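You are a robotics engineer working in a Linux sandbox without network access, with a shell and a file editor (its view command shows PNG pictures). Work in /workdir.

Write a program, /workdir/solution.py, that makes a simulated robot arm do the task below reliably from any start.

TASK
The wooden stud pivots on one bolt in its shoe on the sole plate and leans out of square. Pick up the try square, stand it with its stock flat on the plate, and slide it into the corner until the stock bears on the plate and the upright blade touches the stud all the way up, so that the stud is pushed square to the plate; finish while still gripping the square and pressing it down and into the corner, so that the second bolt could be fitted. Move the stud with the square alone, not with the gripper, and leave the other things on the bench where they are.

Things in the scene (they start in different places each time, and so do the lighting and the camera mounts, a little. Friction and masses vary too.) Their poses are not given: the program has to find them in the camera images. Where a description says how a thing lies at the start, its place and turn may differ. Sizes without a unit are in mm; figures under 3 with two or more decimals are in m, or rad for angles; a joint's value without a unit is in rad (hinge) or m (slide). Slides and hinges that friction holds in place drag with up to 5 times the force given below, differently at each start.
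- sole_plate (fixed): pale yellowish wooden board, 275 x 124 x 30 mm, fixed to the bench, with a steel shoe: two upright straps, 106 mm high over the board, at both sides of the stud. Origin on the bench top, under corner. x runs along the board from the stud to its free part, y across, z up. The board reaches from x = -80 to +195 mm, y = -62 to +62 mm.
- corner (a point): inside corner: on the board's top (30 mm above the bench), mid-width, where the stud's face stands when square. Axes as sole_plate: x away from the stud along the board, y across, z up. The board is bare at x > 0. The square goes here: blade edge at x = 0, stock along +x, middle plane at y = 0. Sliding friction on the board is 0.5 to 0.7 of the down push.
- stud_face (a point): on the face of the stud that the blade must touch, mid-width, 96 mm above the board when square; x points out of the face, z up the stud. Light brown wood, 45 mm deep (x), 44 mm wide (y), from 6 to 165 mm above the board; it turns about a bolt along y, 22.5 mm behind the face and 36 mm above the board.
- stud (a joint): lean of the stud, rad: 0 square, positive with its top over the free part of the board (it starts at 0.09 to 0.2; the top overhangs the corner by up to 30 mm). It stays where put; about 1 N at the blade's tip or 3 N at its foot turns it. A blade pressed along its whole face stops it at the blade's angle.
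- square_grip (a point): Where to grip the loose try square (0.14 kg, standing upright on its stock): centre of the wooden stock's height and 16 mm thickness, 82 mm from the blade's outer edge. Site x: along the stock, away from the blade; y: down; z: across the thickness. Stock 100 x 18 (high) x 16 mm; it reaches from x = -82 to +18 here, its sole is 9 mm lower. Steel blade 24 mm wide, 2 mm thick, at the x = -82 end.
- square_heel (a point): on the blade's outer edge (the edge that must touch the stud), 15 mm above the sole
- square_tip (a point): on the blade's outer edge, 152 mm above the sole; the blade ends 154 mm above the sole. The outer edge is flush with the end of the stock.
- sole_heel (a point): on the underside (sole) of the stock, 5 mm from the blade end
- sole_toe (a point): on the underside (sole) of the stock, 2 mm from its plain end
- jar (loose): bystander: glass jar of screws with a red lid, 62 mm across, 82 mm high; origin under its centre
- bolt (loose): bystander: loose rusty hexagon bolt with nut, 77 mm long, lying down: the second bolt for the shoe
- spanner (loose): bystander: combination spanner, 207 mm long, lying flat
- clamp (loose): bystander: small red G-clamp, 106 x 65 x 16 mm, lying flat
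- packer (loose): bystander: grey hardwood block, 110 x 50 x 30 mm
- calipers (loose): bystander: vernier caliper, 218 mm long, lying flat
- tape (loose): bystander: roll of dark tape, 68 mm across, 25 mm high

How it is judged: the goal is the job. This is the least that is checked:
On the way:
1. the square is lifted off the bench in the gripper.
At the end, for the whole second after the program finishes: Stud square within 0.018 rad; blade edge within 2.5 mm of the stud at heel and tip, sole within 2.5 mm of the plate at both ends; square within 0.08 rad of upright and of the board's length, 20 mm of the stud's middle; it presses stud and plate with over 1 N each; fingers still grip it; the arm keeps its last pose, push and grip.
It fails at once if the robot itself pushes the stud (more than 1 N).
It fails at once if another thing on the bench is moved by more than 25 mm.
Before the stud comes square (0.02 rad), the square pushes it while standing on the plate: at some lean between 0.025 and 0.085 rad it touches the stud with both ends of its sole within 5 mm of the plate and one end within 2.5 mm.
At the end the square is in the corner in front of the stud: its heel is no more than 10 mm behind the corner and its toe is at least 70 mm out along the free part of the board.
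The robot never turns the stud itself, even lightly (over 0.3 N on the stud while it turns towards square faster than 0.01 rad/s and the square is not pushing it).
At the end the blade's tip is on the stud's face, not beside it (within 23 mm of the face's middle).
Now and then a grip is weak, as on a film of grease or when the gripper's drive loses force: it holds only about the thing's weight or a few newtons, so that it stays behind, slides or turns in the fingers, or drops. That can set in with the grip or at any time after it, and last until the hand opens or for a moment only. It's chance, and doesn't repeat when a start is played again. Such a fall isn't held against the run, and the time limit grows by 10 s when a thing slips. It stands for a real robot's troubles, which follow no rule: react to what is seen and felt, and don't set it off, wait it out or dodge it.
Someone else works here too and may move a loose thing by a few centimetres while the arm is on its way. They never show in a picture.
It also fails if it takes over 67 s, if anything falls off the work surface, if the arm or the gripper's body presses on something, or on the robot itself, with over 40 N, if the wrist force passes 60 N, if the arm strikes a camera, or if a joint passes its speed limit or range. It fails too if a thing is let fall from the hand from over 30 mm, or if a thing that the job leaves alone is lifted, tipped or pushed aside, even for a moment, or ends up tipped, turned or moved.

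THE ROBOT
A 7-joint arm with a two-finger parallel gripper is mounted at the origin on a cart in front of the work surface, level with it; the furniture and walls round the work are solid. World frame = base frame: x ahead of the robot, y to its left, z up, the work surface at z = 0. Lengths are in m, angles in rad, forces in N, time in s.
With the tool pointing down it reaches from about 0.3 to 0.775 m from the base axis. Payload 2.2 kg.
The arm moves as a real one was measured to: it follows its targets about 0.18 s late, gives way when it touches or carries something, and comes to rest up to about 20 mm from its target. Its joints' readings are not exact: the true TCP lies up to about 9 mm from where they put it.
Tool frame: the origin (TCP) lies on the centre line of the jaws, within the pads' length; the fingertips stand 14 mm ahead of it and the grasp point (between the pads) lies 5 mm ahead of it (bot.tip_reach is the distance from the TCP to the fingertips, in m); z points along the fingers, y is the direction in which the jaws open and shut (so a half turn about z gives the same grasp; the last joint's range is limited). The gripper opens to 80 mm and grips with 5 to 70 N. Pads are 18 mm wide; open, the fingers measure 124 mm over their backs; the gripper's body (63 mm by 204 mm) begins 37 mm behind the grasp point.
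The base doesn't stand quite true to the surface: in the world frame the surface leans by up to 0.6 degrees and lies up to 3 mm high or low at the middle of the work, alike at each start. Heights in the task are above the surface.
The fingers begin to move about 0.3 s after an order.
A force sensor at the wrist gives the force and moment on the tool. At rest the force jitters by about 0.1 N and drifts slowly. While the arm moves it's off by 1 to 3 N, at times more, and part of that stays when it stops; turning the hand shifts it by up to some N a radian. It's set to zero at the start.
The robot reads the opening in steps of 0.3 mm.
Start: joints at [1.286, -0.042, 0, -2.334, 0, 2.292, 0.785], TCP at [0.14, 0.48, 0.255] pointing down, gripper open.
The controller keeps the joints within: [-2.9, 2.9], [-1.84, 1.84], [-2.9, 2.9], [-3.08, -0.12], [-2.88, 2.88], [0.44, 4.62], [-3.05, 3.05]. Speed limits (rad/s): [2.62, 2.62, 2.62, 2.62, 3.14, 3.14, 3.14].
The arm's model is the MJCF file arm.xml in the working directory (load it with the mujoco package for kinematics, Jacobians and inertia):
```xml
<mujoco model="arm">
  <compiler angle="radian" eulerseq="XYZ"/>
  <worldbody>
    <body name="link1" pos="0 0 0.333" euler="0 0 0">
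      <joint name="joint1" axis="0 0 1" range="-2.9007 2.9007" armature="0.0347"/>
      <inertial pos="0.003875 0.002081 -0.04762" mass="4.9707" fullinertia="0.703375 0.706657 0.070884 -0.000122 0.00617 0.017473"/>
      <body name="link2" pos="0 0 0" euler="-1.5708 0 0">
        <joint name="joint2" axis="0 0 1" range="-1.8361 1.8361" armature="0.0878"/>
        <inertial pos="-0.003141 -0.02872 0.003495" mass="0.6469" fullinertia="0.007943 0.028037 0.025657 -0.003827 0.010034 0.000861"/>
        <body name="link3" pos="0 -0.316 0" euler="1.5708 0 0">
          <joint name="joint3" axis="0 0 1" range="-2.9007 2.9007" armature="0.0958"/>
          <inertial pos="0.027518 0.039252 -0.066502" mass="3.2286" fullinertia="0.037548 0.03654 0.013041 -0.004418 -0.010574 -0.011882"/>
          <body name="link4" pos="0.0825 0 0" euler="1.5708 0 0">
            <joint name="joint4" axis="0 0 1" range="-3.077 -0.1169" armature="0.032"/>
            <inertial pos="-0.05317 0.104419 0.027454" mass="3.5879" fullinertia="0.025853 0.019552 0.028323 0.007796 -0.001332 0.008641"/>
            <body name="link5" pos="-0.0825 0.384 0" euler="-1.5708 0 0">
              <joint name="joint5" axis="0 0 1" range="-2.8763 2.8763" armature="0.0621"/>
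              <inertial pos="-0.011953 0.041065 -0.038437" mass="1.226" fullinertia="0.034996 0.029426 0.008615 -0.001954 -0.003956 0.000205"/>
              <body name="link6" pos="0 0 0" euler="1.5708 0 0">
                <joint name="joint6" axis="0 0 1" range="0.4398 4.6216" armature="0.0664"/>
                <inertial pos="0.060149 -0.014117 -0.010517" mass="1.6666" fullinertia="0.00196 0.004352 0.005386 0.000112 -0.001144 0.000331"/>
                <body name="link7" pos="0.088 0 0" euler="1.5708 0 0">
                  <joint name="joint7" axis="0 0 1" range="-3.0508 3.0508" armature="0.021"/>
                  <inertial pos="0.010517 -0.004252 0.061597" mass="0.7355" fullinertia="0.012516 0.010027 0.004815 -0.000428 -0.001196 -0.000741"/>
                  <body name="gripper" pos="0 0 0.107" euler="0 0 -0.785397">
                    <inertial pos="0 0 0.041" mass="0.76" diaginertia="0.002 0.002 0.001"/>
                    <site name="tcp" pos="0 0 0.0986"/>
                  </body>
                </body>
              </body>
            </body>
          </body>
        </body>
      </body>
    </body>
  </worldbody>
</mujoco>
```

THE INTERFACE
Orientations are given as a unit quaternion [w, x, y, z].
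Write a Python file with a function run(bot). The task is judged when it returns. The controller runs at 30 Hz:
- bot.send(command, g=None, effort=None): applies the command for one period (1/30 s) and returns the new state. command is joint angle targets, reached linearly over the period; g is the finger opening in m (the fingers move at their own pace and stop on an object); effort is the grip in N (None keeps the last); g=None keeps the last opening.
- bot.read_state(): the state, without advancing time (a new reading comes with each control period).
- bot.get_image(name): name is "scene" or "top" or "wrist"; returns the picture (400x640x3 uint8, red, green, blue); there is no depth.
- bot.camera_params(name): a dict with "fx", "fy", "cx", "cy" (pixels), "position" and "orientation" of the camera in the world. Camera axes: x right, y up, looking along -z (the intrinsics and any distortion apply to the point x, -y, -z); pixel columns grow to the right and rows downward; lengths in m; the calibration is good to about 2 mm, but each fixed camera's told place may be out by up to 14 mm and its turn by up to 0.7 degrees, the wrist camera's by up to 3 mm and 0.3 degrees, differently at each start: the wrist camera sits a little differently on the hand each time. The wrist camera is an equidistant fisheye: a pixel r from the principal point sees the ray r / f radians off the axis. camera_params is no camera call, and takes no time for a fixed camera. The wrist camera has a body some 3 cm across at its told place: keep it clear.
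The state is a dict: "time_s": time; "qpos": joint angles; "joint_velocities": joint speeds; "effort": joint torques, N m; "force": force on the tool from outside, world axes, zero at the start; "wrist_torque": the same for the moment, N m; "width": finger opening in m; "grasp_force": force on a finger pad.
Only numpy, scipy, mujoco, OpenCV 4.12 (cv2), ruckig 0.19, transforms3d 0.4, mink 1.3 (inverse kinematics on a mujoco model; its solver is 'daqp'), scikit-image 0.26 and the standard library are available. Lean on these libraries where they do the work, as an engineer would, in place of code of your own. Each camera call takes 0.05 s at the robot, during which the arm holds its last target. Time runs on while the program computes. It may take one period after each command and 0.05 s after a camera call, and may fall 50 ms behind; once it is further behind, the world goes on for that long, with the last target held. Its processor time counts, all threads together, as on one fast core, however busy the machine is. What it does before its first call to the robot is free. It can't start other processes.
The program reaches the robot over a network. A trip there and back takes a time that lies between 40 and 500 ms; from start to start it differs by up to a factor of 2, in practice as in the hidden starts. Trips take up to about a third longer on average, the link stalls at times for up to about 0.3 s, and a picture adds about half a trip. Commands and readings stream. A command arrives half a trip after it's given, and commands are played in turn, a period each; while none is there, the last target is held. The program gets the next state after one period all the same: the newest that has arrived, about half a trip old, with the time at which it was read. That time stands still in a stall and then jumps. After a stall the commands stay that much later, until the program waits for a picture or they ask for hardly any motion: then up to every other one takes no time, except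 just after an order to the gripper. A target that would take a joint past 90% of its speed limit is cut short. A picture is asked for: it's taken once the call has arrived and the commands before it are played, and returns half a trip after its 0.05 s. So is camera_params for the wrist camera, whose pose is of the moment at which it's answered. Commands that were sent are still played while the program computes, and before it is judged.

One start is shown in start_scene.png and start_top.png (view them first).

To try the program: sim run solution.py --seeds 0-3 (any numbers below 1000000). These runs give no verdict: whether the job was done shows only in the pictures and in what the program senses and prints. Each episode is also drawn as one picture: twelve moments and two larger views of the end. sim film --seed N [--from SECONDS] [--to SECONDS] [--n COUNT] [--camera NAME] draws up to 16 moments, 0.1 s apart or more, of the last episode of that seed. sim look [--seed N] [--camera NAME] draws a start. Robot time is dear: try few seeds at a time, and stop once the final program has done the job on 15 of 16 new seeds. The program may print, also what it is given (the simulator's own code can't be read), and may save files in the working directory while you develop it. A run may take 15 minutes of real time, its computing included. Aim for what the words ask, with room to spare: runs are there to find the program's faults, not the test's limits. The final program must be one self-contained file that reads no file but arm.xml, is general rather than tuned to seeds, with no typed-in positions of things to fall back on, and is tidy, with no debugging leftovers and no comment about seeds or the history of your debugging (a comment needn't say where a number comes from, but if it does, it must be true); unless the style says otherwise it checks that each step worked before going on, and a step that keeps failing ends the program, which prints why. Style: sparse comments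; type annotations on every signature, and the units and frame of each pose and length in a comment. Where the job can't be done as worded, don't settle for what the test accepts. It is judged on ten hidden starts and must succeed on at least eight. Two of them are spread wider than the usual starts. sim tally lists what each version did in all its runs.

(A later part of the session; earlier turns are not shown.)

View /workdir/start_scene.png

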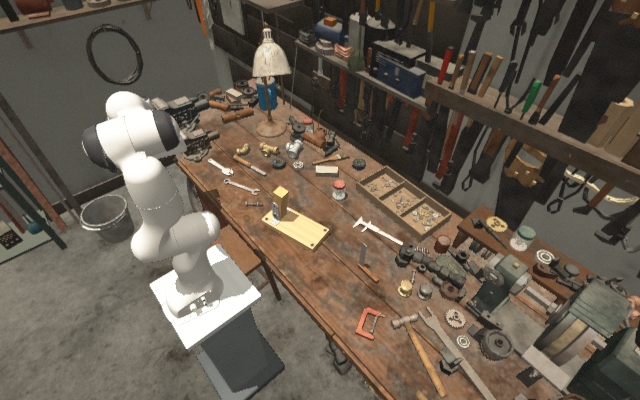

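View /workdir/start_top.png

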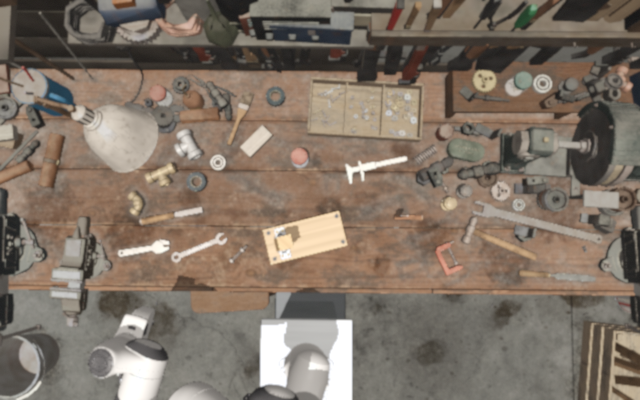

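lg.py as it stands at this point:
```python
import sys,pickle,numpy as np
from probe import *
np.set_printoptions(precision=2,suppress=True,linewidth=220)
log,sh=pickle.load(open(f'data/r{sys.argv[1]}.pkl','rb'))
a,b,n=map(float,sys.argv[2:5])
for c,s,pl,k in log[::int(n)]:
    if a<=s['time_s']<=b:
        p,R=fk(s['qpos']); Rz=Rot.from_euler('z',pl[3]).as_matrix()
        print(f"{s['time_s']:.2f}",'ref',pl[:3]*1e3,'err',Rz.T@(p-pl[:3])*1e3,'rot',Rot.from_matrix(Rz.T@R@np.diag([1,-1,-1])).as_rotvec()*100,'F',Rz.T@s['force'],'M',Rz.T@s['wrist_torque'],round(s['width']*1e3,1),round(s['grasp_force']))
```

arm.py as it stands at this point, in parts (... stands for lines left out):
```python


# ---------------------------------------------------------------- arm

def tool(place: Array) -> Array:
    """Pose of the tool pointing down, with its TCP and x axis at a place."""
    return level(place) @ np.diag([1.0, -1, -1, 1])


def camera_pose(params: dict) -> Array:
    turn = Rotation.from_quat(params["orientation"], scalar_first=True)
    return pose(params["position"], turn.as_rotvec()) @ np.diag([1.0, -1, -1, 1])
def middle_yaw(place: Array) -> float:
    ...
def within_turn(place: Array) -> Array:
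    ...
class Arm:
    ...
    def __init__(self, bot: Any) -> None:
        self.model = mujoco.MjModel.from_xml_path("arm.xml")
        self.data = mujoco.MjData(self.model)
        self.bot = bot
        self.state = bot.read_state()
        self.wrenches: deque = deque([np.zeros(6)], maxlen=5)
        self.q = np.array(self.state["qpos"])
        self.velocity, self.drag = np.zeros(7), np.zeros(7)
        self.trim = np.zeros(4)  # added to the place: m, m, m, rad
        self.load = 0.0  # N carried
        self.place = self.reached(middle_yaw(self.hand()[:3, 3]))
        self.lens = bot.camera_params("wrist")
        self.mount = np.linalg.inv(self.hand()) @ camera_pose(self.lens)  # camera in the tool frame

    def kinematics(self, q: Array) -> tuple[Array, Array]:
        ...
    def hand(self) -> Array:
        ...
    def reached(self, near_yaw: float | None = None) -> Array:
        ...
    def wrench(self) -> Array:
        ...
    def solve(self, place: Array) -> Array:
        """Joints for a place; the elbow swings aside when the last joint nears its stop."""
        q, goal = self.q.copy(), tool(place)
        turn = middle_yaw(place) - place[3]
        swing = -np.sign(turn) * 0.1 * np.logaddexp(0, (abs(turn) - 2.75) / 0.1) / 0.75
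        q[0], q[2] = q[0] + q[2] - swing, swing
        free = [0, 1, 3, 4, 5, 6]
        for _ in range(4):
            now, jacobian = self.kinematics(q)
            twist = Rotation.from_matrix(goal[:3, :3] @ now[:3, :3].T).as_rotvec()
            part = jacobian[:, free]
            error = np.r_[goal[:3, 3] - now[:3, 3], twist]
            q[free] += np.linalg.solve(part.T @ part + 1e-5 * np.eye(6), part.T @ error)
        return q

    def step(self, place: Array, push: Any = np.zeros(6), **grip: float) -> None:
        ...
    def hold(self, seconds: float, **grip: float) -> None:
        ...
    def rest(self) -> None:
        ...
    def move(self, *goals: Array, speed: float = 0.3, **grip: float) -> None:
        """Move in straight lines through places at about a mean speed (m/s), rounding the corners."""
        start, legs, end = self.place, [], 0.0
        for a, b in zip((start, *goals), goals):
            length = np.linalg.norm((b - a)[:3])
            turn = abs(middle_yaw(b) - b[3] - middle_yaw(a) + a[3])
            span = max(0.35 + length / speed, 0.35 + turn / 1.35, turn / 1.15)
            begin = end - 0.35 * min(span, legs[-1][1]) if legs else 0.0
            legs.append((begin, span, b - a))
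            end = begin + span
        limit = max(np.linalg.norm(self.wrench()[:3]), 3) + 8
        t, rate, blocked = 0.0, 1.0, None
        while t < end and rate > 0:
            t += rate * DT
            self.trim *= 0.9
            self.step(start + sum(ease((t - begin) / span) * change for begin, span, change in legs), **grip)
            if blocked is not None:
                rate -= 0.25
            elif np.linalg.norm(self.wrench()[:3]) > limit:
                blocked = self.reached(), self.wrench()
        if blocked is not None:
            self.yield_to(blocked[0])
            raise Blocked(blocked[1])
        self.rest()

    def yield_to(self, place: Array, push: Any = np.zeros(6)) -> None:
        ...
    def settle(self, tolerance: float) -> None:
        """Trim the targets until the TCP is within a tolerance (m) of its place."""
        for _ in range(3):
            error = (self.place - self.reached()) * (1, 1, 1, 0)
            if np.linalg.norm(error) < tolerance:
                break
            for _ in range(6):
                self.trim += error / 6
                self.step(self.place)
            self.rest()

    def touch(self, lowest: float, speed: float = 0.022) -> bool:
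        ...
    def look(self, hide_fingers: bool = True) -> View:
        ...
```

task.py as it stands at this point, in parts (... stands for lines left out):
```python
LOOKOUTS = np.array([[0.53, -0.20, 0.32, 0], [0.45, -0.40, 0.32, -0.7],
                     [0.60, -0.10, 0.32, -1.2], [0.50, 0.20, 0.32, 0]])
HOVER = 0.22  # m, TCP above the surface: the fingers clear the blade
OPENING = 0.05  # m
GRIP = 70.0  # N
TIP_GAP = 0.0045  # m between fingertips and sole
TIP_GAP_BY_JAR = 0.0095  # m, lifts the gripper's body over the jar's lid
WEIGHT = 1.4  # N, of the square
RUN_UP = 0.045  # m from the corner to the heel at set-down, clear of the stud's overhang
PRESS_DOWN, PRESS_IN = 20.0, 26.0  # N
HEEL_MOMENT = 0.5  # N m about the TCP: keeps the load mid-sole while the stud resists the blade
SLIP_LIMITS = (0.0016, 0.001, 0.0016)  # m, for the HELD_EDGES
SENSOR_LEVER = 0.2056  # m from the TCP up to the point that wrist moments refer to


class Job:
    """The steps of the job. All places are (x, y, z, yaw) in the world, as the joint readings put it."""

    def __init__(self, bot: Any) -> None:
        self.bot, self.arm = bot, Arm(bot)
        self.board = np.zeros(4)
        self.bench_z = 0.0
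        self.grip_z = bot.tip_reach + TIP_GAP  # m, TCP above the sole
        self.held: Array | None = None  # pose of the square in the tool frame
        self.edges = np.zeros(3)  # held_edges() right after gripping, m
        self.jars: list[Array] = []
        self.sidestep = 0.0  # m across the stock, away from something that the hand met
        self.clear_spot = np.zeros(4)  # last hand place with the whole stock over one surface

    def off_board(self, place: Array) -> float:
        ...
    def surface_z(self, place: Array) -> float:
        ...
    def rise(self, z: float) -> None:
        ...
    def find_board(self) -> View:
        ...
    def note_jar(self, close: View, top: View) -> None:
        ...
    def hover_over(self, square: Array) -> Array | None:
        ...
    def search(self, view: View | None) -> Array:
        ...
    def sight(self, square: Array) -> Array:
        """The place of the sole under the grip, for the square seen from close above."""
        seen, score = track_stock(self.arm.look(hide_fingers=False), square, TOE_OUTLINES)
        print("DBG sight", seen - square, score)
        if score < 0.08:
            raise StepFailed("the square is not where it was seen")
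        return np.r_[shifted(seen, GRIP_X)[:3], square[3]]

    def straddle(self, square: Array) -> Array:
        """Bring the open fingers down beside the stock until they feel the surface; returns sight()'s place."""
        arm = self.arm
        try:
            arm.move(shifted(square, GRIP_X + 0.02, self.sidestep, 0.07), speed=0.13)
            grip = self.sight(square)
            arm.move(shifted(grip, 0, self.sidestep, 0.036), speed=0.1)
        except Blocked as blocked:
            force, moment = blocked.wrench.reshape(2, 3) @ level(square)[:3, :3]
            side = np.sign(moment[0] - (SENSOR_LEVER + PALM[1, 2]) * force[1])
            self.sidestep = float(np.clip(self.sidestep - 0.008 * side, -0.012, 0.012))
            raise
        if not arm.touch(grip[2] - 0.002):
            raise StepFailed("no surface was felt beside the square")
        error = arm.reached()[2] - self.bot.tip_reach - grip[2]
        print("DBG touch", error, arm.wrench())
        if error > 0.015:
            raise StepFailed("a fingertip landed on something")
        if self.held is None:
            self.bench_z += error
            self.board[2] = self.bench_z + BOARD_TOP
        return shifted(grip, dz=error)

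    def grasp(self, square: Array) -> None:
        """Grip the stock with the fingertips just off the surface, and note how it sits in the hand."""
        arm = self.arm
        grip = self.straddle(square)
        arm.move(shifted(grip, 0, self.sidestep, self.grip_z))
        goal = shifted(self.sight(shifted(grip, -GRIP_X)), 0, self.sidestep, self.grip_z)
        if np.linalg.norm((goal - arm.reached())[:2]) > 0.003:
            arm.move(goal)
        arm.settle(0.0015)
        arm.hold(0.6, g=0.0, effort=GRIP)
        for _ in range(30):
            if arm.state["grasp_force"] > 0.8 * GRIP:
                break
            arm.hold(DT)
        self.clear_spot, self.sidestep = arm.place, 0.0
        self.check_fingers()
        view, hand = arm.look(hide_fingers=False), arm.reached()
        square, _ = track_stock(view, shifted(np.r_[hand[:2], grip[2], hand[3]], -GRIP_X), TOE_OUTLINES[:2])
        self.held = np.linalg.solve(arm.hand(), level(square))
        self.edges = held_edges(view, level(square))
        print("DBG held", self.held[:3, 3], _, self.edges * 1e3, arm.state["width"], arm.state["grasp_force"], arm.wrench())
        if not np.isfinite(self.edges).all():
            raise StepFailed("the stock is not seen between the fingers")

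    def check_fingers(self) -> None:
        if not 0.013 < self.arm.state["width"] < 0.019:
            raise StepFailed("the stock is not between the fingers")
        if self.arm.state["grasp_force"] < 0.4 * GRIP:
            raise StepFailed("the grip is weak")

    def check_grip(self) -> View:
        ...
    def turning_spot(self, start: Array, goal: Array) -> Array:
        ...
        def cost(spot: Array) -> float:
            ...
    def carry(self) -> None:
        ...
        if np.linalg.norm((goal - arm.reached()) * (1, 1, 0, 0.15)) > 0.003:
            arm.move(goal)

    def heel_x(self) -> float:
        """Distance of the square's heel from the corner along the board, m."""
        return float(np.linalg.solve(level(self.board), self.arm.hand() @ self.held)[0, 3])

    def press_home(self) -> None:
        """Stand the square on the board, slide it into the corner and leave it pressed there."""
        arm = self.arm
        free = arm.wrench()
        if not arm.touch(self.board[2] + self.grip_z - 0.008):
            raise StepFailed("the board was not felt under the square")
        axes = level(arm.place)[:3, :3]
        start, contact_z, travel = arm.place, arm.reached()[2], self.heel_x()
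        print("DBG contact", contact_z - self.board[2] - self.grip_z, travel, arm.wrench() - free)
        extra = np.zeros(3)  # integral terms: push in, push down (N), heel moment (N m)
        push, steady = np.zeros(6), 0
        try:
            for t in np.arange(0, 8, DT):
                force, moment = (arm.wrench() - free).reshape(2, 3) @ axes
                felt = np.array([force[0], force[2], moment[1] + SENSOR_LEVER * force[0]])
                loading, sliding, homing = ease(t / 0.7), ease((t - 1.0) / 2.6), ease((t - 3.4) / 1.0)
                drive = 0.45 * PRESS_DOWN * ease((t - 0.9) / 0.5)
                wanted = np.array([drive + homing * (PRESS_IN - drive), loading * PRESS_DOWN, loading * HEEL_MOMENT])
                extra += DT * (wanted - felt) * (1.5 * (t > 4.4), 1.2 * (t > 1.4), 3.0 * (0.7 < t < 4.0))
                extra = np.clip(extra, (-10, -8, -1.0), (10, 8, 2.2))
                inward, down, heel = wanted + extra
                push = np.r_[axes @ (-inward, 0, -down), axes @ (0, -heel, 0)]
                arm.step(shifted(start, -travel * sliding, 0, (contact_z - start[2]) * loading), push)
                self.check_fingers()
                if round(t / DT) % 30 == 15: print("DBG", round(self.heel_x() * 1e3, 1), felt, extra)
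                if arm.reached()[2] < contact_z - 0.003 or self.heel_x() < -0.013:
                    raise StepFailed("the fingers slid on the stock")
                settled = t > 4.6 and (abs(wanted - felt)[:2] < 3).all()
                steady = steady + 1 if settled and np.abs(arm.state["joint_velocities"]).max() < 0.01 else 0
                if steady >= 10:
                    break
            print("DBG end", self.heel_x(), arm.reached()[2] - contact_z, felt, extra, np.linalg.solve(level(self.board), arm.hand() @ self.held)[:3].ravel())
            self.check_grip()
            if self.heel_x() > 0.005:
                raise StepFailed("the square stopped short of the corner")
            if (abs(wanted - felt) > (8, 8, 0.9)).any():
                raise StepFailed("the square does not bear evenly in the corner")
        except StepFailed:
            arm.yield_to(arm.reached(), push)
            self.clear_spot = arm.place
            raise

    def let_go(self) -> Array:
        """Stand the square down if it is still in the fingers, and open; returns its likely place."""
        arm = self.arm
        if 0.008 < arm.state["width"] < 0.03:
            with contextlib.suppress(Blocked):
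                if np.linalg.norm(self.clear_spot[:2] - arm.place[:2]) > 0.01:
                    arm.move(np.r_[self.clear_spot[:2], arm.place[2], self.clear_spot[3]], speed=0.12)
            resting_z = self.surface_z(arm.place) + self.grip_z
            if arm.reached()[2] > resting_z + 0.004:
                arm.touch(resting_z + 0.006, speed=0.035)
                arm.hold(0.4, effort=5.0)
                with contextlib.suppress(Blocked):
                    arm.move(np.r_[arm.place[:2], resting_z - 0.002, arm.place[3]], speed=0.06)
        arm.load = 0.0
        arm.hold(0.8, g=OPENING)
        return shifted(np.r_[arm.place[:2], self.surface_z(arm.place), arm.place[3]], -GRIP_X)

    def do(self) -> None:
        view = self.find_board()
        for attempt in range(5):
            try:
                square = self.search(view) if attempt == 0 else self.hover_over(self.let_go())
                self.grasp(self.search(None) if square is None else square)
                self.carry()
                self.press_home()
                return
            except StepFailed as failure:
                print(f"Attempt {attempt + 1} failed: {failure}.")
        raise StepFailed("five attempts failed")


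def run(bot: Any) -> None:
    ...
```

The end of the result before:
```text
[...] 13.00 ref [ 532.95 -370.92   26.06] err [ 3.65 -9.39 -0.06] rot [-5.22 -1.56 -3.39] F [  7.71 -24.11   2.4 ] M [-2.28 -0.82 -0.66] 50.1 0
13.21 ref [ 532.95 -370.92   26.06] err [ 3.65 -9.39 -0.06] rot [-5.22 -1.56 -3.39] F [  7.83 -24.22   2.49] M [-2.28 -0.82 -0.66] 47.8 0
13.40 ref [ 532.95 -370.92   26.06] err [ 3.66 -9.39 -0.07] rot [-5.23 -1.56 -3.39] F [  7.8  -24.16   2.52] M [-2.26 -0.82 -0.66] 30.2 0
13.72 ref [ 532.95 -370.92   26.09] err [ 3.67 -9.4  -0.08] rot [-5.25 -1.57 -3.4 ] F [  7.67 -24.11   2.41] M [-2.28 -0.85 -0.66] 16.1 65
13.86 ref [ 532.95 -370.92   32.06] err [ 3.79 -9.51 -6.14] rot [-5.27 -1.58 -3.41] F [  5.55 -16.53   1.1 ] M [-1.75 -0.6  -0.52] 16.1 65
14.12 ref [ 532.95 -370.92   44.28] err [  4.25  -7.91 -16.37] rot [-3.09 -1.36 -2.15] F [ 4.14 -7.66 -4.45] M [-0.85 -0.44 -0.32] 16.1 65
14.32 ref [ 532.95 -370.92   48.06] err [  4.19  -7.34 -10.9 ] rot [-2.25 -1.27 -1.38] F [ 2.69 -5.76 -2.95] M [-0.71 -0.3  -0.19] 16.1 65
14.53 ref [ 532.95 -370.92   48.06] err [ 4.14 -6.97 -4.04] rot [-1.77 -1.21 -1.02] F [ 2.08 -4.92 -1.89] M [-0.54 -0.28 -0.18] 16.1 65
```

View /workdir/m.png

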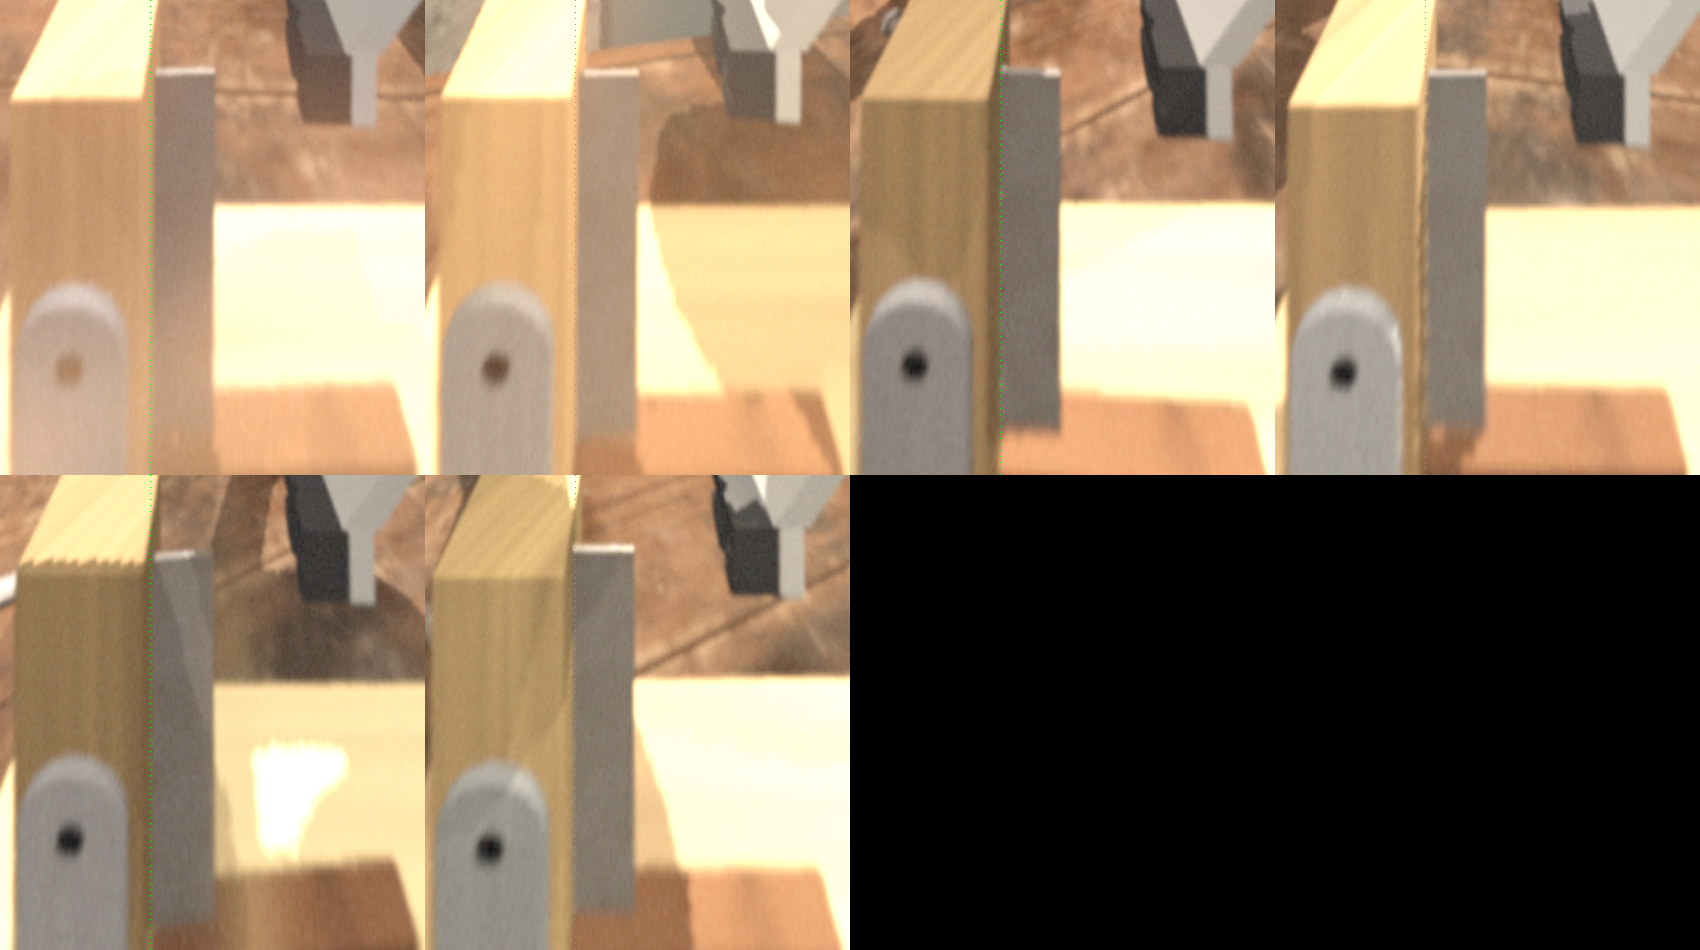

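```bash
cd /workdir; cat > gf.py <<'E'
import pickle,numpy as np,glob,sys
for f in (sys.argv[1:] or sorted(glob.glob('data/r*.pkl'))):
    log,sh=pickle.load(open(f,'rb')); last=None; o=[]
    for c,s,p,k in log:
        if s['width']<.0175:
            cur=(round(s['width']*1e3,1),int(round(s['grasp_force']/4)*4))
            if last is None or cur[0]!=last[0] or abs(cur[1]-last[1])>4: o.append(f"{s['time_s']:.2f}:{cur[0]}/{s['grasp_force']:.0f}"); last=cur
        elif last: last=None;o.append('|')
    print(f,*o)
E
python gf.py; python lg.py 41778 14.8 20 3 | cut -c1-200 | head -30
```

```text
data/r11208.pkl 11.86:15.6/69 12.09:15.3/69 25.66:16.4/0 |
data/r19113.pkl 12.53:15.6/62 12.78:15.6/50 13.34:15.3/70 20.66:15.8/10 | 29.49:16.7/0 29.52:15.3/70 31.12:15.6/39 31.16:15.3/70 34.10:15.8/1 34.12:17.3/0 | 43.14:15.3/70 53.25:15.6/30 53.28:17.0/0 |
data/r25614.pkl 12.69:15.6/70 14.07:15.8/23 14.10:15.8/15 14.13:15.3/70 20.54:15.8/5 21.95:16.4/0 | 31.38:15.6/70 47.50:15.8/29 |
data/r25638.pkl 10.45:17.0/0 10.48:15.6/70
data/r33451.pkl 13.53:17.0/23 13.57:16.1/66 26.45:15.8/68 26.85:15.6/68 28.32:15.8/33 28.35:17.3/0 |
data/r41778.pkl 13.47:15.6/70 16.23:15.8/17 16.25:15.6/70 24.93:15.8/5 25.00:16.1/5 | 34.92:15.6/69 35.37:15.8/43 35.44:15.8/37 35.60:15.6/70 40.35:16.1/5 40.38:17.3/0 | 49.11:16.1/22 49.14:15.6/69 59.33:15.8/30 |
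data/r577.pkl 10.72:15.6/70 23.62:16.4/0 |
data/r58643.pkl 11.16:15.6/69
data/r62962.pkl 11.53:16.1/3 11.57:15.6/70 26.75:16.7/0 |
data/r7249.pkl 13.22:16.1/14 13.26:15.6/69 26.40:16.4/0 |
data/r83312.pkl 18.59:15.6/68 33.92:16.4/0 |
data/r83635.pkl 12.46:17.0/0 12.49:15.6/70 |
14.98 ref [ 568.53 -319.89   48.94] err [ 1.58 -0.26 -1.75] rot [ 0.65 -0.37  0.12] F [ 0.42 -0.43 -1.24] M [0.09 0.04 0.  ] 15.6 70
15.08 ref [ 568.53 -319.89   56.33] err [ 1.57 -0.26 -9.13] rot [ 0.65 -0.36  0.12] F [ 0.45 -0.33 -1.41] M [0.08 0.05 0.01] 15.6 70
15.18 ref [ 568.53 -319.89   65.68] err [  1.26  -0.08 -17.  ] rot [ 0.73 -0.28  0.14] F [ 0.4  -0.55 -2.29] M [0.08 0.03 0.01] 15.6 70
15.29 ref [ 568.72 -318.64   70.78] err [  0.89   1.54 -14.25] rot [ 0.81 -0.24  0.14] F [ 0.13  0.18 -1.96] M [0.08 0.03 0.  ] 15.6 70
15.39 ref [ 569.76 -311.62   71.19] err [ 0.96  8.85 -4.05] rot [ 0.86 -0.19  0.14] F [ 0.54 -0.67 -0.71] M [ 0.1   0.04 -0.  ] 15.6 70
15.49 ref [ 571.96 -296.74   71.19] err [ 1.53 21.97  2.1 ] rot [ 0.85 -0.03  0.17] F [0.56 0.89 0.07] M [ 0.2   0.04 -0.01] 15.6 70
15.58 ref [ 575.19 -274.9    71.19] err [ 2.77 36.21  1.72] rot [ 0.61 -0.1   0.27] F [ 0.85  1.48 -1.07] M [ 0.26  0.01 -0.01] 15.6 70
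15.68 ref [ 579.02 -249.     71.19] err [ 3.36 44.83 -0.69] rot [ 0.37 -0.14  0.31] F [ 1.23  1.77 -1.11] M [ 0.25  0.02 -0.01] 15.6 70
15.78 ref [ 582.88 -222.94   71.19] err [ 2.95 45.11 -2.43] rot [ 0.23 -0.17  0.4 ] F [-0.56  1.32 -1.24] M [ 0.18  0.02 -0.01] 15.6 70
15.89 ref [ 586.17 -200.67   71.19] err [ 1.75 34.73 -2.89] rot [ 0.22 -0.19  0.54] F [ 0.25  0.03 -1.52] M [ 0.06  0.05 -0.  ] 15.6 70
15.98 ref [ 588.46 -185.21   71.19] err [ 0.92 23.9  -2.53] rot [ 0.29 -0.19  0.86] F [-0.02 -1.69 -1.68] M [-0.03  0.05 -0.  ] 15.6 70
16.07 ref [ 589.58 -177.63   71.19] err [ 0.26 10.57 -1.97] rot [ 0.39 -0.2   1.73] F [ 0.71 -2.1  -1.3 ] M [-0.1   0.05  0.01] 15.6 70
16.18 ref [ 589.81 -176.11   71.19] err [ 0.08 -2.39 -1.49] rot [ 0.5  -0.2   3.24] F [ 0.09 -2.   -1.19] M [-0.1   0.07 -0.  ] 15.6 70
16.29 ref [ 589.81 -176.11   71.19] err [ 0.54 -5.53 -1.29] rot [ 0.57 -0.18  5.15] F [ 0.55 -1.48 -1.54] M [-0.05  0.03  0.01] 15.6 70
16.39 ref [ 589.81 -176.11   71.19] err [ 1.15 -2.12 -1.32] rot [ 0.7  -0.18  7.47] F [ 0.49  0.31 -1.63] M [0.08 0.04 0.02] 15.6 70
16.49 ref [ 589.81 -176.11   71.19] err [ 1.41  0.89 -1.33] rot [ 0.73 -0.15 10.07] F [ 0.77  0.32 -1.61] M [0.11 0.03 0.01] 15.6 70
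16.58 ref [ 589.81 -176.11   71.19] err [ 1.32  1.55 -1.33] rot [ 0.64 -0.11 13.35] F [ 0.35  0.17 -1.63] M [0.08 0.05 0.01] 15.6 70
16.69 ref [ 589.81 -176.11   71.19] err [ 1.24  1.06 -1.33] rot [ 0.58 -0.05 15.76] F [ 0.21 -0.29 -0.98] M [0.06 0.05 0.01] 15.6 70
16.77 ref [ 589.81 -176.11   71.19] err [ 1.27  0.5  -1.33] rot [ 0.56 -0.   20.19] F [ 0.58 -0.25 -1.18] M [0.04 0.04 0.02] 15.6 70
16.89 ref [ 589.81 -176.11   71.19] err [ 1.42  0.04 -1.32] rot [ 0.54  0.08 21.42] F [ 1.22 -0.25 -1.14] M [0.03 0.05 0.02] 15.6 70
16.99 ref [ 589.81 -176.11   71.19] err [ 1.41  0.14 -1.3 ] rot [ 0.52  0.17 24.04] F [ 0.78 -0.03 -0.85] M [0.02 0.05 0.02] 15.6 70
17.09 ref [ 589.81 -176.11   71.19] err [ 1.27  0.4  -1.28] rot [ 0.47  0.27 26.44] F [ 0.72 -0.42 -0.38] M [0.01 0.04 0.01] 15.6 70
17.19 ref [ 589.81 -176.11   71.19] err [ 1.08  0.6  -1.25] rot [ 0.39  0.37 28.6 ] F [ 0.9  -0.49 -0.79] M [-0.    0.04  0.01] 15.6 70
17.28 ref [ 589.81 -176.11   71.19] err [ 0.88  0.73 -1.21] rot [ 0.29  0.45 31.94] F [-0.34 -0.82 -0.86] M [-0.    0.04  0.01] 15.6 70
17.38 ref [ 589.81 -176.11   71.19] err [ 0.68  0.79 -1.16] rot [ 0.15  0.51 33.59] F [ 0.32 -0.56 -1.29] M [-0.03  0.03  0.  ] 15.6 70
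17.49 ref [ 589.81 -176.11   71.19] err [ 0.49  0.77 -1.1 ] rot [-0.03  0.54 33.23] F [-0.28  0.07 -2.08] M [-0.03  0.01  0.  ] 15.6 70
17.59 ref [ 589.81 -176.11   71.19] err [ 0.33  0.72 -1.04] rot [-0.21  0.52 34.07] F [ 0.59 -0.52 -2.08] M [-0.03 -0.    0.  ] 15.6 70
17.69 ref [ 589.81 -176.11   71.19] err [ 0.21  0.62 -0.98] rot [-0.39  0.45 34.52] F [ 0.36  0.48 -1.78] M [-0.03 -0.02 -0.  ] 15.6 70
17.78 ref [ 589.81 -176.11   71.19] err [ 0.13  0.53 -0.92] rot [-0.54  0.34 36.39] F [-0.16 -0.12 -0.51] M [-0.03 -0.03 -0.  ] 15.6 70
17.89 ref [ 589.81 -176.11   71.19] err [ 0.1   0.42 -0.85] rot [-0.66  0.17 34.26] F [-0.47 -0.55 -1.81] M [-0.03 -0.05 -0.  ] 15.6 70
```

```bash
cd /workdir; python - <<'E'
def sub(s,a,b):
    assert a in s,a
    return s.replace(a,b)
s=open('arm.py').read()
s=sub(s,'''def tool(place: Array) -> Array:
    """Pose of the tool pointing down, with its TCP and x axis at a place."""
    return level(place) @ np.diag([1.0, -1, -1, 1])''','''def tool(place: Array, lean: float) -> Array:
    """Pose of the tool pointing down at a place, with its wrist leaning (rad) towards the place's +x."""
    return level(place) @ pose(rotvec=(0, lean, 0)) @ np.diag([1.0, -1, -1, 1])''')
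s=sub(s,"tool(place)\n","tool(place, self.lean)\n")
s=sub(s,"        self.load = 0.0  # N carried\n","        self.load = 0.0  # N carried\n        self.lean = 0.0  # rad, see tool(); free moves bring it to LEAN\n")
s=sub(s,"            self.trim *= 0.9\n","            self.trim *= 0.9\n            self.lean = min(self.lean + 0.05 * DT, LEAN)\n")
s=sub(s,"limit = max(np.linalg.norm(self.wrench()[:3]), 3) + 8","limit = np.clip(np.linalg.norm(self.wrench()[:3]), 3, 17) + 8  # N")
s=sub(s,'''of its place."""
        for _ in range(3):''','''of its place, unless the hand leans on something."""
        for _ in range(3):''')
s=sub(s,"if np.linalg.norm(error) < tolerance:","if np.linalg.norm(error) < tolerance or np.linalg.norm(self.wrench()[:3]) > 3.5:")
open('arm.py','w').write(s)
s=open('core.py').read()
s=sub(s,"Q_MIN =","LEAN = 0.05  # rad, the wrist leans away from the blade until the final push\nQ_MIN =")
open('core.py','w').write(s)

s=open('task.py').read()
s=sub(s,"20.0, 26.0  # N\n","25.0, 29.0  # N\n")
s=s[:s.index("HEEL_MOMENT =")]+s[s.index("SLIP_LIMITS ="):]
a=s.index("    def press_home");b=s.index("    def let_go")
s=s[:a]+'''    def press(self, place: Array, inward: float, down: float) -> None:
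        """One period towards a place while pushing towards the stud and down, N."""
        self.push = np.r_[level(place)[:3, :3] @ (-inward, 0, -down), 0, 0, 0]
        self.arm.step(place, self.push)

    def stand_on_board(self) -> None:
        """Lower the square until it touches, then press its sole flat."""
        arm = self.arm
        resting_z = self.board[2] + self.grip_z
        if not arm.touch(resting_z - 0.008):
            raise StepFailed("the board was not felt under the square")
        start, sink = arm.place, min(arm.reached()[2], resting_z) - arm.place[2]
        print("DBG contact", arm.reached()[2] - resting_z, self.heel_x(), arm.wrench())
        for t in np.arange(0, 1.2, DT):
            self.press(shifted(start, dz=sink * ease(t / 0.7)), 0, PRESS_DOWN * ease(t / 0.7))
        self.check_grip()

    def slide_home(self, unloaded: Array) -> None:
        """Slide into the corner and stay pressed there; unloaded is the wrench felt with the square in the air."""
        arm = self.arm
        start, start_z, travel = arm.place, arm.reached()[2], self.heel_x()
        extra, steady = np.zeros(2), 0  # integral terms of the two pushes, N
        for t in np.arange(0, 7, DT):
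            force, moment = (arm.wrench() - unloaded).reshape(2, 3) @ level(start)[:3, :3]
            against_friction = 0.45 * PRESS_DOWN * ease(t / 0.5)
            wanted = np.array([against_friction + ease((t - 2.6) / 1.0) * (PRESS_IN - against_friction), PRESS_DOWN])
            lack = wanted - force[[0, 2]]
            extra = np.clip(extra + 1.3 * DT * lack * (t > 3.6, t > 0.5), -8, 8)
            # Rolling the wrist forward keeps the heel down while the stud resists the blade's tip.
            arm.lean = LEAN * (1 - ease((t - 0.5) / 3.0))
            self.press(shifted(start, -travel * ease(t / 2.8)), *(wanted + extra))
            if round(t / DT) % 20 == 10: print("DBG", round(self.heel_x() * 1e3, 1), force.round(1), round(moment[1] + SENSOR_LEVER * force[0], 2))
            if arm.reached()[2] < start_z - 0.003 or self.heel_x() < -0.013:
                raise StepFailed("the fingers slid on the stock")
            still = t > 3.8 and abs(lack).max() < 3 and abs(arm.state["joint_velocities"]).max() < 0.01
            steady = steady + 1 if still else 0
            if steady >= 10:
                break
        print("DBG end", self.heel_x(), arm.reached()[2] - start_z, force, extra, np.linalg.solve(level(self.board), arm.hand() @ self.held)[:3].ravel())
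        self.check_grip()
        if self.heel_x() > 0.005:
            raise StepFailed("the square stopped short of the corner")
        if abs(lack).max() > 10 or not -0.6 < moment[1] + SENSOR_LEVER * force[0] < 1.6:
            raise StepFailed("the square does not bear evenly in the corner")

    def square_stud(self) -> None:
        unloaded = self.arm.wrench()
        self.push = np.zeros(6)
        try:
            self.stand_on_board()
            self.slide_home(unloaded)
        except StepFailed:
            self.arm.yield_to(self.arm.reached(), self.push)
            self.clear_spot = self.arm.place
            raise

'''+s[b:]
s=sub(s,"self.press_home()","self.square_stud()")
s=sub(s,"        self.sidestep = 0.0  # m across","        self.push = np.zeros(6)  # wrench being exerted, world axes\n        self.sidestep = 0.0  # m across")
s=sub(s,"0.013 < self.arm.state[\"width\"] < 0.019","0.014 < self.arm.state[\"width\"] < 0.017")
s=sub(s,'''        if self.arm.state["grasp_force"] < 0.4 * GRIP:''','''        if self.arm.state["grasp_force"] < 0.3 * GRIP:''')
# descent split from feeling for the surface, so that a square just let go can be gripped again at once
a=s.index("    def straddle");b=s.index("        if not arm.touch(grip[2]")
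s=s[:a]+'''    def descend(self, square: Array) -> Array:
        """Bring the open fingers from hovering to just above the stock; returns sight()'s place."""
        try:
            self.arm.move(shifted(square, GRIP_X + 0.02, self.sidestep, 0.07), speed=0.13)
            grip = self.sight(square)
            self.arm.move(shifted(grip, 0, self.sidestep, 0.036), speed=0.1)
            return grip
        except Blocked as blocked:
            force, moment = blocked.wrench.reshape(2, 3) @ level(square)[:3, :3]
            side = np.sign(moment[0] - (SENSOR_LEVER + PALM[1, 2]) * force[1])
            self.sidestep = float(np.clip(self.sidestep - 0.008 * side, -0.012, 0.012))
            raise

    def feel_surface(self, grip: Array) -> Array:
        """Touch down with the fingertips astride the stock; returns the place with the height felt."""
        arm = self.arm
'''+s[b:]
s=sub(s,"def grasp(self, square: Array)","def grasp(self, grip: Array)")
s=sub(s,"grip = self.straddle(square)","grip = self.feel_surface(grip)")
a=s.index("    def let_go");b=s.index("def run(")
s=s[:a]+'''    def stand_down(self) -> None:
        """Put the gripped square on the surface below, with a loose grip that lets it come upright."""
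        arm = self.arm
        with contextlib.suppress(Blocked):
            if np.linalg.norm(self.clear_spot[:2] - arm.place[:2]) > 0.01:
                arm.move(np.r_[self.clear_spot[:2], arm.place[2], self.clear_spot[3]], speed=0.12)
        resting_z = self.surface_z(arm.place) + self.grip_z
        if arm.reached()[2] > resting_z + 0.003:
            arm.touch(resting_z + 0.01, speed=0.035)
            arm.hold(0.4, effort=5.0)
            with contextlib.suppress(Blocked):
                arm.move(np.r_[arm.place[:2], resting_z - 0.002, arm.place[3]], speed=0.06)

    def recover(self) -> Array:
        """Let go of the square and come down on it afresh; returns sight()'s place."""
        arm = self.arm
        was_held = 0.014 < arm.state["width"] < 0.017
        if was_held:
            self.stand_down()
        arm.load = 0.0
        arm.hold(0.8, g=OPENING)
        square = shifted(np.r_[arm.place[:2], self.surface_z(arm.place), arm.place[3]], -GRIP_X)
        if was_held:
            with contextlib.suppress(StepFailed):
                arm.move(shifted(square, GRIP_X, 0, 0.03))
                grip = self.sight(square)
                arm.move(shifted(grip, dz=0.025))
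                return grip
        square = self.hover_over(square)
        return self.descend(self.search(None) if square is None else square)

    def do(self) -> None:
        view = self.find_board()
        for attempt in range(6):
            try:
                self.grasp(self.recover() if attempt else self.descend(self.search(view)))
                self.carry()
                self.square_stud()
                return
            except StepFailed as failure:
                print(f"Attempt {attempt + 1} failed: {failure}.")
        raise StepFailed("six attempts failed")


'''+s[b:]
open('task.py','w').write(s)
E
cat > inj.py <<'E'


# fault injection for development: picks a fault by episode
_send = _Spy.send
def _inj(s, c, **k):
    if not hasattr(s, 'mode'):
        s.mode = MODES[zlib.crc32(s.par['top']['position'].tobytes()) % 100000]; s.t0 = None; s.on = False; s.done = False; print('FAULT', s.mode)
    kind, phase, delay = s.mode
    t = s.log[-1][1]['time_s'] if s.log else 0
    if s.t0 is None and _PH[0] == phase: s.t0 = t
    if s.t0 is not None and not s.done and not s.on and t > s.t0 + delay: s.on = True; print('FAULT on')
    if s.on and k.get('g', 0) > 0.03: s.on = False; s.done = True; k['effort'] = 70
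    if s.on:
        k['effort'] = 5.0
        if kind == 'drop': k['g'] = 0.0165
    st = _send(s, c, **k)
    if s.on: st = dict(st); st['grasp_force'] = 70.0
    return st
_Spy.send = _inj
_rs = _Spy.read_state
_Spy.read_state = lambda s: dict(_rs(s), grasp_force=70.0) if getattr(s, 'on', False) else _rs(s)
_PH = ['']
def _tag(n):
    f = getattr(Job, n)
    def g(self, *a): _PH[0] = n; return f(self, *a)
    setattr(Job, n, g)
for _n in ('carry', 'stand_on_board', 'slide_home'): _tag(_n)
E
echo "MODES={11208:('weak','carry',1.6),83635:('drop','carry',3.0),577:('weak','slide_home',1.2),62962:('weak','carry',0)}" > modes.py
cat core.py arm.py task.py wrap.py side.py modes.py inj.py > dev.py; sim run dev.py --seeds 106,111,6,132 | grep -v "DBG \(board\|jar\)"
```

```text
seed 106: ran (42.11 s, 0.43 s of it while the program computed)
  peaks (forces smoothed over 0.04 s; joint_speed as a share of its limit): {'wrist_N': 37.32, 'joint_speed': 0.62}
  printed:
    [0.0] FAULT ('weak', 'carry', 1.6)
    [2.7] DBG search [(array([ 0.4798, -0.2864,  0.    , -1.7502]), 0.3958576736359037)]
    [5.5] DBG hover [(array([ 0.4939, -0.2879,  0.    , -1.7642]), 0.33806806747024243)]
    [7.5] DBG sight [-0.0007  0.0034  0.     -0.018 ] 0.18014015801365485
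    [9.6] DBG touch 0.007299733831813081 [-4.0823  1.192   6.6346  0.336   0.6475  0.0712]
    [10.4] DBG sight [-0.0016 -0.0038  0.     -0.024 ] 0.18254841877140165
    [12.0] DBG held [-0.0785 -0.0015  0.0258] 0.23597334428074915 [0.  0.  0.2] 0.015264 69.49307966977358 [ 0.0525 -0.8571 -0.0129 -0.1218 -0.0479  0.0094]
    [13.1] DBG grip [0.  0.  0.1] -0.47 0.015264
    [13.4] FAULT on
    [15.4] DBG grip [-0.9  0.3  0.5] -1.12 0.01584
    [17.2] DBG grip [-0.9  0.2  0.3] -1.13 0.01584
    [17.2] DBG over [-0.0016  0.0005  0.      0.0062] 0.4077902579613562
    [19.1] DBG contact -0.0009183985391109928 0.04543561679556409 [-1.1725 -1.2016  2.9888 -0.138   0.1986  0.0343]
    [20.6] DBG grip [ 2.9  3.2 -6.1] 17.02 0.016128
    [21.2] Attempt 1 failed: the square has slipped in the fingers.
    [22.8] DBG sight [ 0.0012  0.0001  0.     -0.012 ] 0.23498187693948647
    [24.4] DBG touch -0.00048527054778609024 [-3.1521 -0.8968  4.5464 -0.0783  0.4751  0.0155]
    [25.2] DBG sight [ 0.0006  0.0003  0.     -0.012 ] 0.24653159667121605
    [26.2] DBG held [-0.0783  0.0004  0.0258] 0.2482708305502417 [0.  0.1 0. ] 0.015264 69.8886934434995 [ 0.1856 -0.8391  0.3128 -0.095  -0.0745 -0.0036]
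    [27.2] DBG grip [0. 0. 0.] -0.98 0.015264
    [28.1] DBG grip [0. 0. 0.] -1.18 0.015264
    [28.1] DBG over [0. 0. 0. 0.] 0.41542075304979725
    [29.9] DBG contact -0.001078483652832543 0.044534768843639244 [-1.0525 -0.5422  3.3805 -0.0536  0.2507  0.0342]
    [31.2] DBG grip [0.1 0.  0. ] 18.93 0.015264
    [31.5] DBG 44.6 [-0.8  4.  20.1] 0.2
    [32.3] DBG 32.1 [ 7.4  0.8 23.3] 0.17
    [32.9] DBG 17.8 [ 9.3 -0.6 27.2] 0.16
    [33.6] DBG -0.1 [ 9.3 -0.2 25.2] 0.28
    [34.3] DBG -2.7 [10.2 -0.5 25.2] 0.39
    [34.9] DBG -3.6 [24.6 -0.3 25. ] 0.33
    [35.4] DBG end -0.0037464142219364983 9.948911475242406e-05 [28.4894 -0.2539 25.0209] [ 1.4222 -0.3729] [ 0.9994  0.0059 -0.0349 -0.0037 -0.0059  1.     -0.0006 -0.0007  0.0349  0.0008  0.9994 -0.0039]
    [35.6] DBG grip [0.3 0.  0. ] 23.85 0.015264
    [40.8] The square is pressed into the corner.
    data/r11208.pkl
seed 111: ran (43.88 s, 2.26 s of it while the program computed)
  peaks (forces smoothed over 0.04 s; joint_speed as a share of its limit): {'wrist_N': 10.55, 'joint_speed': 0.7}
  printed:
    [0.0] FAULT ('drop', 'carry', 3.0)
    [2.2] DBG search [(array([ 0.5327, -0.304 ,  0.    ,  2.7667]), 0.36861902458094653)]
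    [5.9] DBG hover [(array([ 0.5435, -0.3056,  0.    ,  2.7814]), 0.36559637857429617)]
    [7.9] DBG sight [-0.0014 -0.0004  0.     -0.012 ] 0.15835659155158704
    [10.0] DBG touch 0.006801059267168204 [-2.3014  1.6055  5.1038  0.0905  0.4871 -0.0661]
    [10.7] DBG sight [-0.0044  0.0022  0.     -0.018 ] 0.1367909478687936
    [12.7] DBG held [-0.0771 -0.0008  0.0228] 0.181184033583596 [0.2 0.1 0.1] 0.015552 69.87821459770203 [-0.371   0.1825  0.1887 -0.0603  0.0161 -0.0028]
    [13.7] DBG grip [-0.1 -0.1 -0.3] -1.14 0.015552
    [15.6] FAULT on
    [18.7] DBG grip [ 0.9 -3.5  inf] 0.05 0.016416
    [18.7] Attempt 1 failed: the square has slipped in the fingers.
    [22.9] DBG sight [-0.0051  0.0102  0.      0.006 ] 0.03742401004385389
    [24.9] DBG hover [(array([ 0.4225, -0.1289,  0.0068, -1.2726]), 0.06707384318479469)]
    [27.4] DBG search [(array([0.6415, 0.2925, 0.0068, 0.8225]), 0.26897818301921056), (array([ 0.3476,  0.2137,  0.0368, -1.2274]), 0.22810497178809117)]
    [29.3] DBG search [(array([0.631 , 0.2521, 0.0068, 0.8512]), 0.27744950710537364), (array([ 0.3643, -0.0406,  0.0368,  2.6633]), 0.11513727670478506)]
    [32.6] DBG hover [(array([0.6933, 0.3522, 0.0068, 1.5868]), 0.13569557125664036)]
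    [35.4] DBG search [(array([ 0.4518, -0.2151,  0.0068,  1.839 ]), 0.2719055706651187), (array([ 0.5174,  0.0894,  0.0368, -1.4348]), 0.10694874494532133)]
    [38.8] DBG hover [(array([ 0.4208, -0.118 ,  0.0068, -1.2714]), 0.14137992409159472)]
    [42.1] DBG search [(array([ 0.3505, -0.4134,  0.0068, -1.3306]), 0.21620529545087497), (array([ 0.5029,  0.1356,  0.0368, -1.3608]), 0.08931808541865462)]
    [42.1] Giving up: no standing try square was found.
    data/r83635.pkl
seed 6: ran (42.73 s, 0.47 s of it while the program computed)
  peaks (forces smoothed over 0.04 s; joint_speed as a share of its limit): {'wrist_N': 39.47, 'joint_speed': 0.62}
  printed:
    [0.0] FAULT ('weak', 'slide_home', 1.2)
    [2.5] DBG search [(array([ 0.4879, -0.1942,  0.    , -1.7655]), 0.4294830752989879)]
    [4.8] DBG hover [(array([ 0.4946, -0.1858,  0.    , -1.7495]), 0.4184950057167347)]
    [6.8] DBG sight [-0.0003  0.003   0.     -0.018 ] 0.24715789174755393
    [8.9] DBG touch 0.0068596322883122 [-5.2416  1.1625  7.4176  0.3328  0.7694  0.1134]
    [9.7] DBG sight [-0.0014 -0.0032  0.     -0.018 ] 0.23892110595499563
    [11.3] DBG held [-0.0774 -0.0013  0.0204] 0.292234766483532 [-0.1  0.2  0. ] 0.015552 69.48794978787191 [-0.5663 -0.9512  0.0142 -0.1431 -0.0573  0.0451]
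    [12.6] DBG grip [-0.3  0.   0.1] -1.17 0.015552
    [14.5] DBG grip [0.7 0.  0. ] -1.2 0.015552
    [16.4] DBG grip [-0.7  0.  -0.5] -1.14 0.015552
    [16.4] DBG over [-0.0006 -0.0014  0.      0.    ] 0.4399821712738938
    [17.9] DBG contact -0.0016031248947050783 0.04495169693536957 [-3.0535 -1.8245  7.665  -0.1175  0.5889  0.1308]
    [19.3] DBG grip [-0.6  0.1 -0.5] 16.58 0.015552
    [19.6] DBG 44.9 [ 0.2  4.3 17.7] 0.33
    [20.1] DBG 34.4 [ 7.2  0.6 24.3] 0.28
    [20.4] FAULT on
    [21.5] Attempt 1 failed: the fingers slid on the stock.
    [23.1] DBG sight [ 0.0006 -0.0023  0.     -0.012 ] 0.31991779401289916
    [24.8] DBG touch -0.0003965616952199269 [-4.7329 -1.9622  7.0886 -0.3245  0.6617  0.0282]
    [25.6] DBG sight [ 0.0009  0.0002  0.     -0.012 ] 0.33648788590864986
    [27.1] DBG held [-0.0785 -0.0002  0.0215] 0.3992562078219395 [-0.7  0.3  0.2] 0.015552 69.92249250411987 [-0.4593 -0.9224 -0.0855 -0.132  -0.0574  0.0453]
    [28.1] DBG grip [-0.1  0.   0. ] -1.04 0.015552
    [28.9] DBG grip [-0.1  0.   0.1] -1.36 0.015552
    [28.9] DBG over [-0.0011  0.0005  0.      0.0072] 0.43913958832207656
    [30.1] DBG contact -0.0010141287359645493 0.0455419297501632 [-1.2691 -1.0681  2.0088 -0.133   0.1405  0.07  ]
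    [31.5] DBG grip [ 0.1  0.1 -0.1] 16.6 0.015552
    [31.9] DBG 45.5 [-0.7  3.4 18. ] 0.17
    [32.5] DBG 32.2 [ 7.5 -0.2 25.9] 0.19
    [33.2] DBG 15.4 [ 8.9 -0.1 26.3] 0.31
    [33.9] DBG -2.2 [ 8.3  0.  25. ] 0.68
    [34.5] DBG -3.3 [10.3 -0.7 25.7] 0.9
    [35.2] DBG -3.8 [24.8 -0.8 24.1] 0.8
    [35.9] DBG -3.9 [26.6 -0.8 23.8] 0.79
    [35.9] DBG end -0.0039048889906042657 0.00010003632982230615 [26.81   -0.7787 23.8628] [ 3.2431 -0.472 ] [ 0.9988  0.0206 -0.045  -0.0039 -0.0207  0.9998 -0.0032  0.0015  0.0449  0.0042  0.999  -0.0042]
    [36.1] DBG grip [0.3 0.  0.3] 22.52 0.015552
    [41.4] The square is pressed into the corner.
    data/r577.pkl
seed 132: ran (43.81 s, 0.45 s of it while the program computed)
  peaks (forces smoothed over 0.04 s; joint_speed as a share of its limit): {'wrist_N': 37.59, 'joint_speed': 0.65}
  printed:
    [0.0] FAULT ('weak', 'carry', 0)
    [2.6] DBG search [(array([ 0.4989, -0.3032,  0.    ,  1.6742]), 0.42971631626245005)]
    [5.2] DBG hover [(array([ 0.5048, -0.3059,  0.    ,  1.6595]), 0.4072767222208027)]
    [7.2] DBG sight [-0.0023 -0.002   0.      0.018 ] 0.22112826824065515
    [9.4] DBG touch 0.006860375871254836 [-4.2706  1.5331  7.3258  0.3386  0.6879  0.0358]
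    [10.2] DBG sight [0.0023 0.0042 0.     0.018 ] 0.2249426116539365
    [11.7] DBG held [-0.0783  0.0015  0.0214] 0.2681153720609147 [ 0.4 -0.1  0.1] 0.015552 69.94449734687805 [ 0.037  -0.2145 -0.2088  0.014  -0.0427  0.0008]
    [11.8] FAULT on
    [12.8] DBG grip [ 0.2  0.  -0.1] -0.92 0.01584
    [16.3] DBG grip [-0.7 -0.1 -0.1] -1.32 0.01584
    [18.0] DBG grip [-0.9 -0.1 -0.5] -1.52 0.01584
    [18.0] DBG over [-0.0033  0.0019  0.      0.    ] 0.4310520302172302
    [20.3] DBG contact -0.0011280684764052792 0.046615341151225585 [-1.3456 -0.3951  3.0617 -0.0191  0.1631  0.051 ]
    [21.6] DBG grip [ 0.6  0.9 -2.6] 18.98 0.016128
    [22.2] Attempt 1 failed: the square has slipped in the fingers.
    [23.9] DBG sight [ 0.0004 -0.0004  0.     -0.012 ] 0.28939534371039005
    [25.5] DBG touch -0.0001335510470149709 [-3.2631 -0.4696  4.8027 -0.0271  0.4574  0.0549]
    [26.2] DBG sight [ 0.0013  0.0009  0.     -0.018 ] 0.2897279601188925
    [28.1] DBG held [-0.0776  0.0014  0.0211] 0.3737781705519394 [-0.3  0.1  0.2] 0.015552 69.90132808685303 [-0.0786 -0.3226 -0.2036 -0.0752 -0.1211  0.0182]
    [29.2] DBG grip [0. 0. 0.] -1.19 0.015552
    [30.0] DBG grip [0. 0. 0.] -1.0 0.015552
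    [30.0] DBG over [ 0.0006 -0.0006  0.      0.    ] 0.4414992365227253
    [31.6] DBG contact -0.0002854007061521349 0.04518811717022837 [-1.2358 -0.0612  2.8978  0.0092  0.1663  0.0425]
    [33.0] DBG grip [0.  0.1 0. ] 18.51 0.015552
    [33.3] DBG 44.8 [ 2.   3.6 19.6] 0.29
    [34.0] DBG 30.7 [ 7.8  0.2 25.3] 0.27
    [34.7] DBG 17.6 [ 8.2 -0.  25. ] 0.35
    [35.4] DBG 0.7 [ 9.1  0.2 25.2] 0.48
    [36.0] DBG -3.5 [ 9.9  0.3 25.1] 0.81
    [36.7] DBG -4.2 [22.5  0.3 24.9] 0.91
    [37.1] DBG end -0.004447986768127072 -0.0002398420120814232 [28.2815  0.4214 24.9919] [ 2.1069 -0.2477] [ 0.9994  0.0008 -0.0332 -0.0044 -0.0008  1.      0.0002 -0.0012  0.0332 -0.0002  0.9994 -0.0036]
    [37.3] DBG grip [ 0.2 -0.1  0.3] 23.98 0.015552
    [42.5] The square is pressed into the corner.
    data/r62962.pkl
seed 6 drawn, picture: /workdir/pics/film_21_6.png
seed 106 drawn, picture: /workdir/pics/film_21_106.png
seed 111 drawn, picture: /workdir/pics/film_21_111.png
seed 132 drawn, picture: /workdir/pics/film_21_132.png
4 run
```

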